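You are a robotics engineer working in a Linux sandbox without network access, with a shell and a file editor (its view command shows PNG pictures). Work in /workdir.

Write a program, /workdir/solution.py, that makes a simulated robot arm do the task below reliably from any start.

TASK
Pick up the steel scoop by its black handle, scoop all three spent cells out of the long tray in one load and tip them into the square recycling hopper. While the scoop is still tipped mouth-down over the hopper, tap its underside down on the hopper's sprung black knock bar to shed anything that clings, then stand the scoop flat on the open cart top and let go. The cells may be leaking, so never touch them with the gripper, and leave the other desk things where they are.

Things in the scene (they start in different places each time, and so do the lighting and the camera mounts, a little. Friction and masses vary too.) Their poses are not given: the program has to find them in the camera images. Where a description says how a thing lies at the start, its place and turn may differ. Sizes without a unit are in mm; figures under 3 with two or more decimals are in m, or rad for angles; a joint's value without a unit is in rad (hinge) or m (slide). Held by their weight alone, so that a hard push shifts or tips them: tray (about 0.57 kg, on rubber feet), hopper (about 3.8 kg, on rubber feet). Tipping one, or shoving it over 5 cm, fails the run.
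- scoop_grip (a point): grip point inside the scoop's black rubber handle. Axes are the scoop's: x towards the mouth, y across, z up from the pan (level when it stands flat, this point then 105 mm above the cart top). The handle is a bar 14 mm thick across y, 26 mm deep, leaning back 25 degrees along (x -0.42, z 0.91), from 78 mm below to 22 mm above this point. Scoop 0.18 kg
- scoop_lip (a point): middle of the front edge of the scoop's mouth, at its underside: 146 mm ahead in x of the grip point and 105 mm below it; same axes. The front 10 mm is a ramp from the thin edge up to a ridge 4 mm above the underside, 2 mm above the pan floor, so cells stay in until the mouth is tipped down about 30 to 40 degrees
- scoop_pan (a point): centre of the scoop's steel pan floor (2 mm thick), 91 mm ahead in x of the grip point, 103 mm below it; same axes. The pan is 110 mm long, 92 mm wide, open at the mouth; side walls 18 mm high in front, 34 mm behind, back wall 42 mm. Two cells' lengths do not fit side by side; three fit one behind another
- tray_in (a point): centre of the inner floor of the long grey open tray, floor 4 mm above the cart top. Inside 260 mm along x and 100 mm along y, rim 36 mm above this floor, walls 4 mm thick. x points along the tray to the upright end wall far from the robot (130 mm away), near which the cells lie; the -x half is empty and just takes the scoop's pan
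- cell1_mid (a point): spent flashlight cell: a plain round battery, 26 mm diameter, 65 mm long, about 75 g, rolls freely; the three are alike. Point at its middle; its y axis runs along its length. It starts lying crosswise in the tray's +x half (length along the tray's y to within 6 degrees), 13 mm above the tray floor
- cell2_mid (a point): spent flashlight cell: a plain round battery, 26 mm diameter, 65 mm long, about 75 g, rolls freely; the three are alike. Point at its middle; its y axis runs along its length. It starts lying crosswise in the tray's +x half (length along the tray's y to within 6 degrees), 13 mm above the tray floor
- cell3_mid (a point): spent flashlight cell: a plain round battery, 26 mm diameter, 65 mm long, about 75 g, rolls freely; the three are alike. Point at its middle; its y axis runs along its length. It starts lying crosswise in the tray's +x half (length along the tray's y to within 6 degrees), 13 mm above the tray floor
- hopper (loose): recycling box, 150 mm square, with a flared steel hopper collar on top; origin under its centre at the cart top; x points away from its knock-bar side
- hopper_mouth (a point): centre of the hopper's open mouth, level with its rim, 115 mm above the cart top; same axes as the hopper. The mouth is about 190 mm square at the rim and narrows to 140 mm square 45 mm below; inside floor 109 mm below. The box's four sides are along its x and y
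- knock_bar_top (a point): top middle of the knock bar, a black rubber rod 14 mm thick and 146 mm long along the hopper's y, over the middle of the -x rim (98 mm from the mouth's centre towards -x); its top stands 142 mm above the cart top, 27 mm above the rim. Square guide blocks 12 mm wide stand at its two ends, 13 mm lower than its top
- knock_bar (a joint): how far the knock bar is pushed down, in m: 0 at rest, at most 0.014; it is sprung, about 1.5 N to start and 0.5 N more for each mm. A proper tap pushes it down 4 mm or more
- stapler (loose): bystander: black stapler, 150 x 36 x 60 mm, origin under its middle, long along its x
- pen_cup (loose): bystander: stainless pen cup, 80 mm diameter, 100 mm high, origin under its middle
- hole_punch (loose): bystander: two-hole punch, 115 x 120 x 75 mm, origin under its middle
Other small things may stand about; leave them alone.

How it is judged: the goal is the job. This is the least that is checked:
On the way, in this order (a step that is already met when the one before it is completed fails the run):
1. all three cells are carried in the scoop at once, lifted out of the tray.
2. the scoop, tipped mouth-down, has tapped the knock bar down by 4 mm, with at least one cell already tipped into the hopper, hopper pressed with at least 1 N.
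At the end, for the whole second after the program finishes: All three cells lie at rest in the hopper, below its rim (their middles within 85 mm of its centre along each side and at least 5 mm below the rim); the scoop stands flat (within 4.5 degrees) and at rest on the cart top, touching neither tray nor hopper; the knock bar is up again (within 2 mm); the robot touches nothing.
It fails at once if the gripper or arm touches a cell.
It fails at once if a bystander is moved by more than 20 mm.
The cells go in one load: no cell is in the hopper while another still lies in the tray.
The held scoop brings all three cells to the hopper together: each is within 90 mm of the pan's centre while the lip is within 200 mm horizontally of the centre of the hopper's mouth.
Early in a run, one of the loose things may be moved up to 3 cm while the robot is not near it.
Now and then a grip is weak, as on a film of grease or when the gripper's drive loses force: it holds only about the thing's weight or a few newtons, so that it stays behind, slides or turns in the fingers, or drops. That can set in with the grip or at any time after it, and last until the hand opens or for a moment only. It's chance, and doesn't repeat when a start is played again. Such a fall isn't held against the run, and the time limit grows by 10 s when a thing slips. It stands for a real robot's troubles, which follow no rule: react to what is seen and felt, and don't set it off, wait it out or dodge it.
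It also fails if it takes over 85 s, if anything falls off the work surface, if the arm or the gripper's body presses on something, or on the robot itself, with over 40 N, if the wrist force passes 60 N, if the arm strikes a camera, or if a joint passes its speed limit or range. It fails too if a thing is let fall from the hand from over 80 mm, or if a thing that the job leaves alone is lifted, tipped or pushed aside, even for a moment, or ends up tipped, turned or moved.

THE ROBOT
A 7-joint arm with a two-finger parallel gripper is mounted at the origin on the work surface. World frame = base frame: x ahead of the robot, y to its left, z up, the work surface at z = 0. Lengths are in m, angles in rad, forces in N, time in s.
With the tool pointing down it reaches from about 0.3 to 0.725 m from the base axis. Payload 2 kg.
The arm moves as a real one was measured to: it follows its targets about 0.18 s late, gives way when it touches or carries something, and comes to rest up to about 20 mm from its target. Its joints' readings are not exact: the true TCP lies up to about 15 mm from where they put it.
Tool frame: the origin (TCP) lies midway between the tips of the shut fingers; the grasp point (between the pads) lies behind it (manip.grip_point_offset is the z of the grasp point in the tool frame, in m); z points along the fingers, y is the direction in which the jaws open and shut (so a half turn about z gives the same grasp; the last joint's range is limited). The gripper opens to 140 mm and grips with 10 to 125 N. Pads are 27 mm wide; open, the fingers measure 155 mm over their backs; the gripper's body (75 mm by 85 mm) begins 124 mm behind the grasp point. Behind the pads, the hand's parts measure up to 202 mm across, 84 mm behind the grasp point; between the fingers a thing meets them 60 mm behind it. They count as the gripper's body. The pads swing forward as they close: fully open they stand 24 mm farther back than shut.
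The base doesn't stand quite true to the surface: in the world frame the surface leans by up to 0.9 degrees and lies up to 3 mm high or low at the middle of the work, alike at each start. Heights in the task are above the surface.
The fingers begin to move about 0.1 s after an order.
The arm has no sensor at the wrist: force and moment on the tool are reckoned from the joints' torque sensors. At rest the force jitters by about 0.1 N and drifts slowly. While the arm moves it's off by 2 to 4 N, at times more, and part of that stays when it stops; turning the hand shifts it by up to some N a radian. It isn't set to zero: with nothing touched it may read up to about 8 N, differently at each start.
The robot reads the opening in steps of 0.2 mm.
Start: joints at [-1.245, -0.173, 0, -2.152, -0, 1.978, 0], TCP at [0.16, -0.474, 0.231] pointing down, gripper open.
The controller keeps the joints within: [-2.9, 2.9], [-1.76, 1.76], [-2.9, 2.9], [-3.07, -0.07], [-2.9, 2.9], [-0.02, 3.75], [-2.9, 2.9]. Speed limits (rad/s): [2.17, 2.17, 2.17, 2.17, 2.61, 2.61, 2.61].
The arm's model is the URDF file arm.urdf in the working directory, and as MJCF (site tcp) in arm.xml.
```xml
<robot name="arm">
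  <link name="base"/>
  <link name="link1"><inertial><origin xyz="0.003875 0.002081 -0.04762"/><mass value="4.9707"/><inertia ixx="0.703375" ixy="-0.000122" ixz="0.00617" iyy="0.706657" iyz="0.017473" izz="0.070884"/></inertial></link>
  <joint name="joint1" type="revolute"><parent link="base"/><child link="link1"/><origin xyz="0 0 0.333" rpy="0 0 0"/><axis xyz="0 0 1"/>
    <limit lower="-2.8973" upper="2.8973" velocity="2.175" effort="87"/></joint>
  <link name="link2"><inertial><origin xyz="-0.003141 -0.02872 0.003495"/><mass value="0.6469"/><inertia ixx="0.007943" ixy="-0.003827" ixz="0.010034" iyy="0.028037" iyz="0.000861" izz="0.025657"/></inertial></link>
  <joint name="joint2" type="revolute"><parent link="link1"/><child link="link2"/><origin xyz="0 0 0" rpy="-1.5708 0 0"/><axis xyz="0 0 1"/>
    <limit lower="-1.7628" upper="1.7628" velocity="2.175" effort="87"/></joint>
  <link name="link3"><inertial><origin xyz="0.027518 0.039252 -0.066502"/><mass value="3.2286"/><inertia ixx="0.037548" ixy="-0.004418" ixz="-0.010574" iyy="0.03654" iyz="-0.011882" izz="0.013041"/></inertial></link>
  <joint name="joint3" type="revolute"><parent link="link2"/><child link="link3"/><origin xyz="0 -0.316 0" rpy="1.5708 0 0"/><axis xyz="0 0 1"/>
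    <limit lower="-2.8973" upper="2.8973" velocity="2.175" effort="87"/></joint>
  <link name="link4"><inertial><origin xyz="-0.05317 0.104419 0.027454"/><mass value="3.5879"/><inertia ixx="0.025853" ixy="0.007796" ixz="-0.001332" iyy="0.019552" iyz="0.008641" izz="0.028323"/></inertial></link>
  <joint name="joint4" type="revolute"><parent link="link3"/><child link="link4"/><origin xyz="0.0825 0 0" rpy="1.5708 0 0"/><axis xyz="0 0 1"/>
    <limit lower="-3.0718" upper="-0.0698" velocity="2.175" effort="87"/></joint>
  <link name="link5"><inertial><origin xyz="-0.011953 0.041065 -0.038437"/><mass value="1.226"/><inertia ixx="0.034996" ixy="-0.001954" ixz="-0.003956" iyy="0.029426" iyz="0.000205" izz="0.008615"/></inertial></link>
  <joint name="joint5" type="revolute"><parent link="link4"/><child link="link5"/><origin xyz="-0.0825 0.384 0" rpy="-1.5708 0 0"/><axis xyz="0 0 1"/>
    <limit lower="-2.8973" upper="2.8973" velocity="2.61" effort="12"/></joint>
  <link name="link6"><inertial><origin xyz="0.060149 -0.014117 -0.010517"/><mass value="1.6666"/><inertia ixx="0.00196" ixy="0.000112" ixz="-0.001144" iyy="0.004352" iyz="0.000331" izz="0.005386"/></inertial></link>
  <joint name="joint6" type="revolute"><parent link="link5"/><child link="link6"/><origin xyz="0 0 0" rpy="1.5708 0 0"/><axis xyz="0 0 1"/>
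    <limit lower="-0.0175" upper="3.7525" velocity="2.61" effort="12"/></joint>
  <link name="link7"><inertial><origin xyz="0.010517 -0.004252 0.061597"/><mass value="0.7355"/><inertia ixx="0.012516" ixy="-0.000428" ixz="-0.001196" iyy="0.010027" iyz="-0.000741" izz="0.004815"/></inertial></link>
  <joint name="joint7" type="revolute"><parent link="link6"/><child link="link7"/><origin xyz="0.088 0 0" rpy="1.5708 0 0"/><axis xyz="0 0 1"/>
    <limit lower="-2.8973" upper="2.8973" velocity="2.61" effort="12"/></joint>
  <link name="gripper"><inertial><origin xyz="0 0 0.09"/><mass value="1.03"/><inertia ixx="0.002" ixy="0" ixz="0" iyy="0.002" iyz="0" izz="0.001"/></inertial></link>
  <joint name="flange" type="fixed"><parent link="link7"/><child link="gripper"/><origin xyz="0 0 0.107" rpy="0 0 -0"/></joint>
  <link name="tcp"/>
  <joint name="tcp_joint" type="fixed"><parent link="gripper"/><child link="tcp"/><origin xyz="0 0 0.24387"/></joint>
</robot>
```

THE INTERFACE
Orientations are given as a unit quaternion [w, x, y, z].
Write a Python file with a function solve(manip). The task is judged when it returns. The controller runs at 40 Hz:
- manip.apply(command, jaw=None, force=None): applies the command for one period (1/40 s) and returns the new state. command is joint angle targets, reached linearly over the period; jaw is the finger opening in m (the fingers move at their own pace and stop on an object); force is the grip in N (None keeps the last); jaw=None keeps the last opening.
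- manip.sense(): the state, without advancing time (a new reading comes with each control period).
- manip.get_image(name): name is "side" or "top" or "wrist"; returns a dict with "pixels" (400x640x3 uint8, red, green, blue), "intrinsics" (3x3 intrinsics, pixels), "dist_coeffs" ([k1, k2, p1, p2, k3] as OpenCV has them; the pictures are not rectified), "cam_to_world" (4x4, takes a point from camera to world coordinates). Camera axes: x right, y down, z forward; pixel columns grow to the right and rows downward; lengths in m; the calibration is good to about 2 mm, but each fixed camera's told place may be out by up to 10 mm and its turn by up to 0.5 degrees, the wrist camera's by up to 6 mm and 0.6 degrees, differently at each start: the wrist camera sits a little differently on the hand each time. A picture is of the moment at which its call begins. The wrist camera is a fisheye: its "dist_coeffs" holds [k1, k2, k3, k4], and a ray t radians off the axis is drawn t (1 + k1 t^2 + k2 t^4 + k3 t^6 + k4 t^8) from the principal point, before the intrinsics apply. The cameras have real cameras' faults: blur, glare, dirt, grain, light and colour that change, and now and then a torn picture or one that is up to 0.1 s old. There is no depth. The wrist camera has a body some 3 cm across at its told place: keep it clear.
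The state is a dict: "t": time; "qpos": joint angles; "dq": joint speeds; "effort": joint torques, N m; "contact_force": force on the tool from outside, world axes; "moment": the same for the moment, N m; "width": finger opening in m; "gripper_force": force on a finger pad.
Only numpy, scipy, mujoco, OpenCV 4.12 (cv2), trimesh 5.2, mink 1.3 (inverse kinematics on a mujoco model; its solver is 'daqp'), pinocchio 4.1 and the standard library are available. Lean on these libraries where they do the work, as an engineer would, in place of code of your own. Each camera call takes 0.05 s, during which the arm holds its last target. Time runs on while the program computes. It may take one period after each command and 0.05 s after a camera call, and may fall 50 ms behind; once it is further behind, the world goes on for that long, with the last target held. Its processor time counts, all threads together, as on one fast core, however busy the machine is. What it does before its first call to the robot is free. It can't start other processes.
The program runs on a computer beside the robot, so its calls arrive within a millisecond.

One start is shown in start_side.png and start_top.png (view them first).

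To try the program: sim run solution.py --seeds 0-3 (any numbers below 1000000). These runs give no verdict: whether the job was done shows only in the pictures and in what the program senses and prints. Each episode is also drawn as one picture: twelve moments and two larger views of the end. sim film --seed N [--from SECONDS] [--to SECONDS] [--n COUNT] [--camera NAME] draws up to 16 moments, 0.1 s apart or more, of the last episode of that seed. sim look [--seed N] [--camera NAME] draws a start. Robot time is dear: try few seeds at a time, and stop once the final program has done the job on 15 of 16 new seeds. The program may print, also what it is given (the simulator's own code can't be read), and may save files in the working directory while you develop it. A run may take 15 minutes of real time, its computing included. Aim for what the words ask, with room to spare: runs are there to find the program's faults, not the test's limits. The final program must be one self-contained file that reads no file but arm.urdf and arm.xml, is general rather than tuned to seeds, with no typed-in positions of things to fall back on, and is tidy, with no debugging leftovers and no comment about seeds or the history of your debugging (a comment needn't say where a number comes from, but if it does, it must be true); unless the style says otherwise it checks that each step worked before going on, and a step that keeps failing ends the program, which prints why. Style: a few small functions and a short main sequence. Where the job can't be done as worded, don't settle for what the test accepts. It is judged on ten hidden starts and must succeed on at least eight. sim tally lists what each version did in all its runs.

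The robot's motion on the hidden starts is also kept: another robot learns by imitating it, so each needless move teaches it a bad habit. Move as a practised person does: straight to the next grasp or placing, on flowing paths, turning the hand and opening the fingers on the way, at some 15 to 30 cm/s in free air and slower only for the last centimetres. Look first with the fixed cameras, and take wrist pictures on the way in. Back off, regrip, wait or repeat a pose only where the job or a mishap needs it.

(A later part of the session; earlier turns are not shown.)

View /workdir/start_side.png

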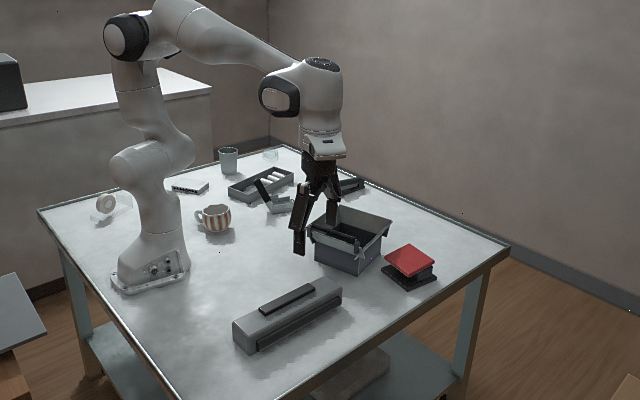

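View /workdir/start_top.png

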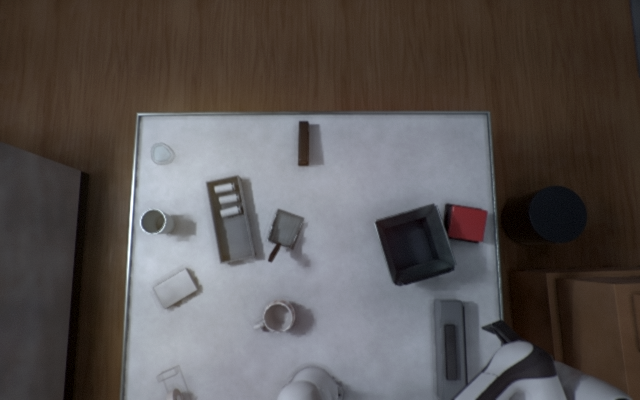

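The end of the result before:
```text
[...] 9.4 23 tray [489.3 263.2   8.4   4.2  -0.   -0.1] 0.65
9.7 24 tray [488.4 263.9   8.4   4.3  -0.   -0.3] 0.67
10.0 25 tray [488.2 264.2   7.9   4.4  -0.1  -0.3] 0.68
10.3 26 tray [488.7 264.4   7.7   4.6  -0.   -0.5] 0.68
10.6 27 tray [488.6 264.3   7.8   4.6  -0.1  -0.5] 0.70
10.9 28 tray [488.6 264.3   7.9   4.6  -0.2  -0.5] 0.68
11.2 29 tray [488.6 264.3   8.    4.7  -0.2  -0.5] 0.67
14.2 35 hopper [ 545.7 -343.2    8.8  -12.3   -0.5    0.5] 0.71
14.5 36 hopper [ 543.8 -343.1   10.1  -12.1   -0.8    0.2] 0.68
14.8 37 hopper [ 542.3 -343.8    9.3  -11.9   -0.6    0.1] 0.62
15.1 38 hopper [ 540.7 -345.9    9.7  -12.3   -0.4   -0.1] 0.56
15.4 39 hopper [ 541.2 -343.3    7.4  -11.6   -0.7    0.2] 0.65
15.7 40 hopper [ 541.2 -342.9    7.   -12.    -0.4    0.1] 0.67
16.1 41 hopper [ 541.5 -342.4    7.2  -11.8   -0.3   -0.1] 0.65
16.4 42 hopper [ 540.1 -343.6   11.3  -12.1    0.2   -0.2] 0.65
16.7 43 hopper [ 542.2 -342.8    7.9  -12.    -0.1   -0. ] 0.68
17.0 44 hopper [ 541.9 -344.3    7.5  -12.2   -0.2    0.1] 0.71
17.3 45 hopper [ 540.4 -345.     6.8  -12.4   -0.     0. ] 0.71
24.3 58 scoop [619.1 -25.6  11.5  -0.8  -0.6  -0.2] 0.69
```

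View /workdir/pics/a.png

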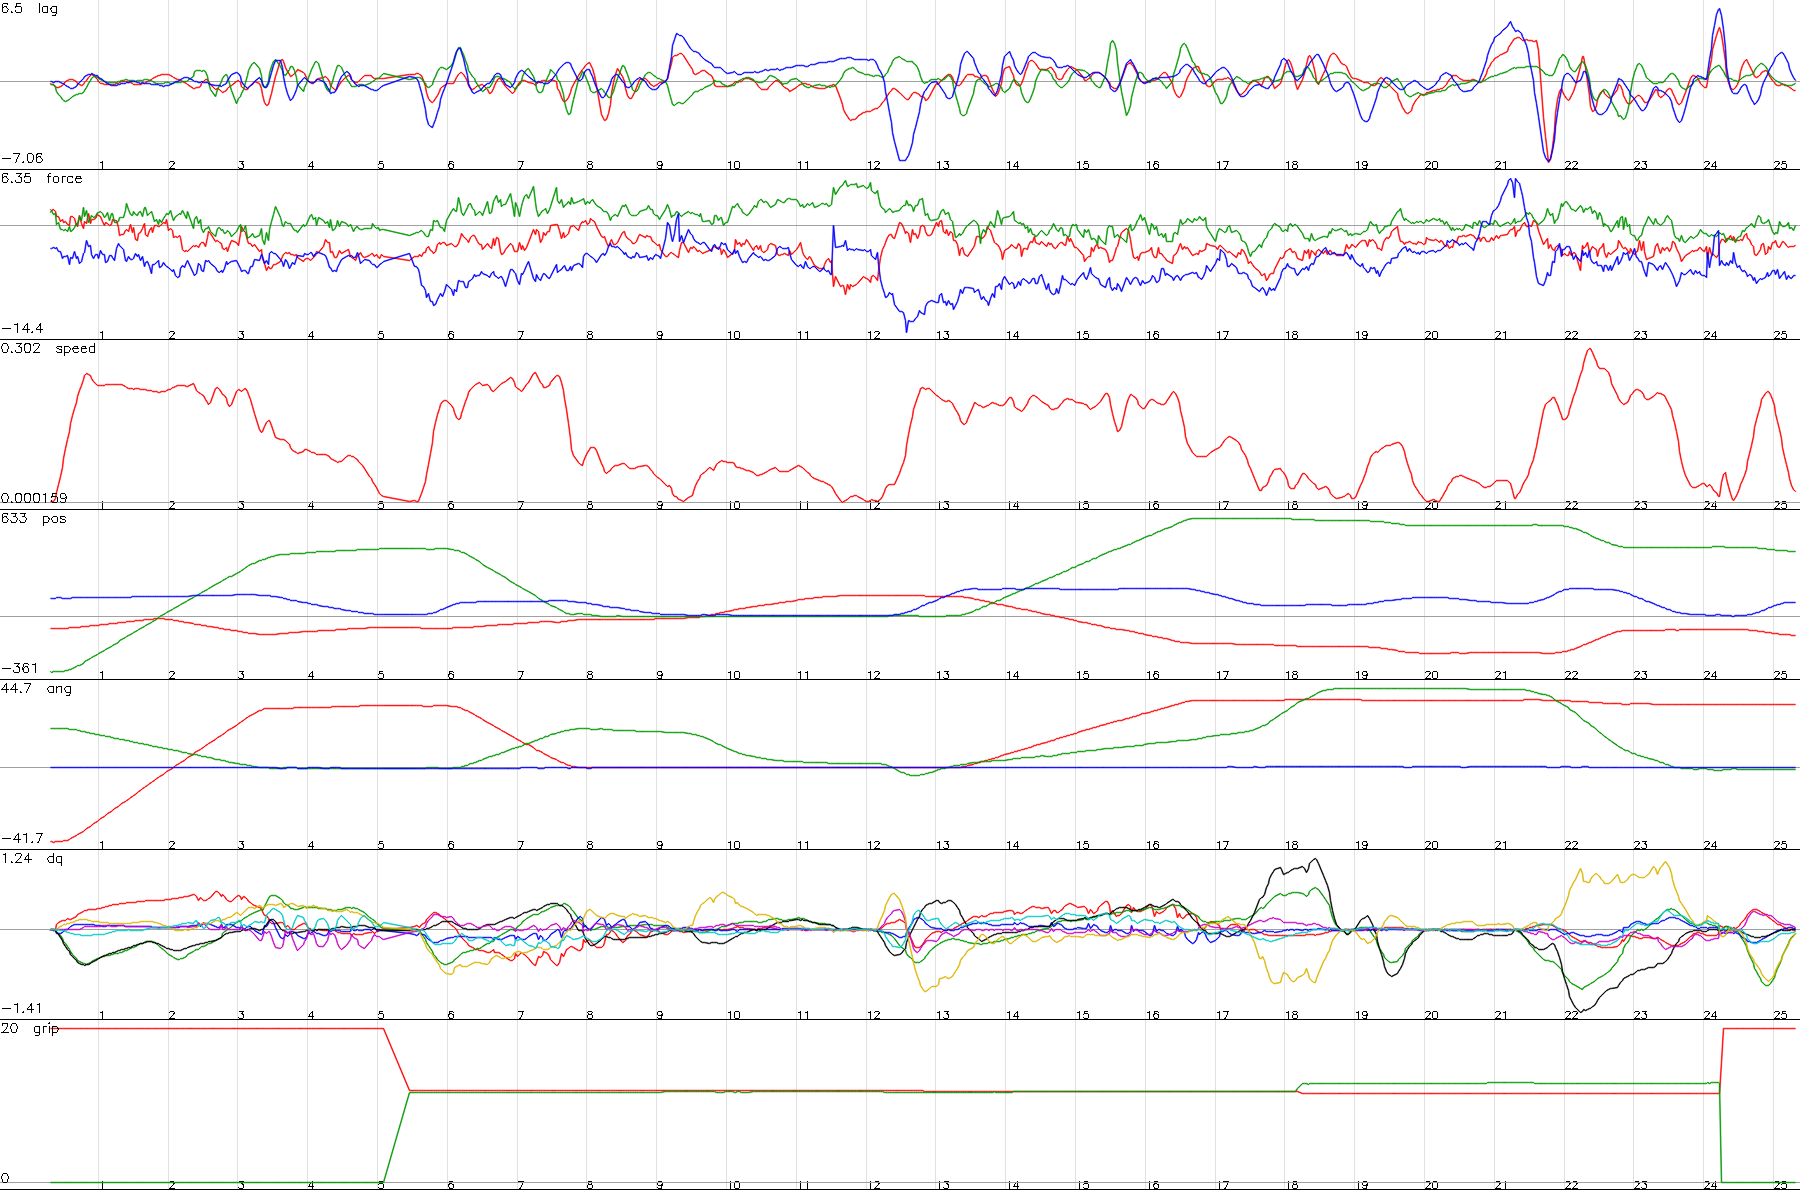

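View /workdir/pics/b.png

```bash
cd /workdir; f=$(sim film --seed 3 --from 14.8 --to 17.8 --n 16 --camera side | sed 's/.*: //'); cp $f pics/c.png; sim tally
```

View /workdir/pics/c.png

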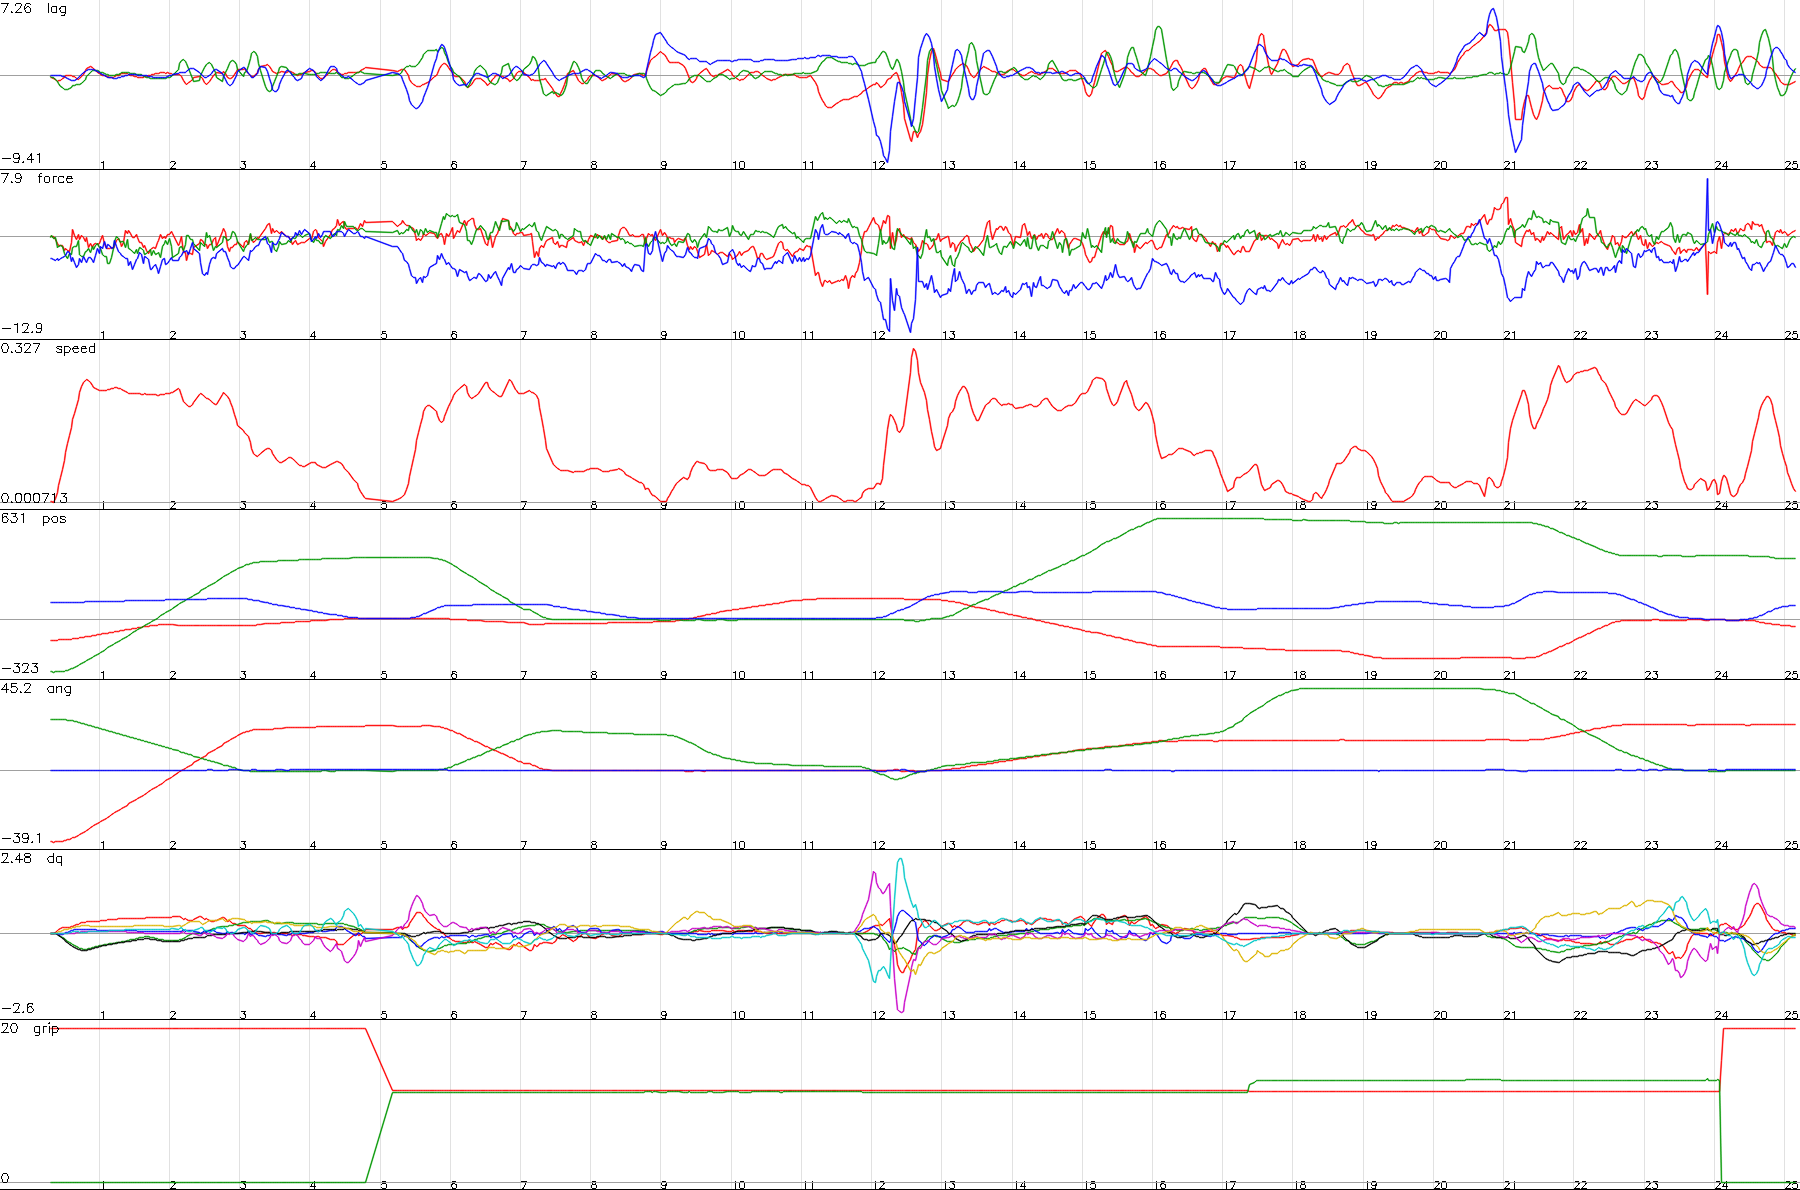

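```text
version 1, grab.py: 4 runs, on seeds 0-3; peak wrist force 0 N, highest fall 0 mm, largest shift of a thing to be left alone 0 mm
version 2, grab.py: 12 runs, on seeds 4-15; peak wrist force 0 N, highest fall 0 mm, largest shift of a thing to be left alone 0 mm
version 3, ex.py: 3 runs, on seeds 0-2; peak wrist force 5 N, highest fall 9 mm, largest shift of a thing to be left alone 0 mm
version 4, try.py: 2 runs, on seeds 0-1; peak wrist force 19 N, highest fall 129 mm, largest shift of a thing to be left alone 0 mm
version 5, try.py: 4 runs, on seeds 0-3; peak wrist force 8 N, highest fall 142 mm, largest shift of a thing to be left alone 0 mm
The program as it stands hasn't run.
```

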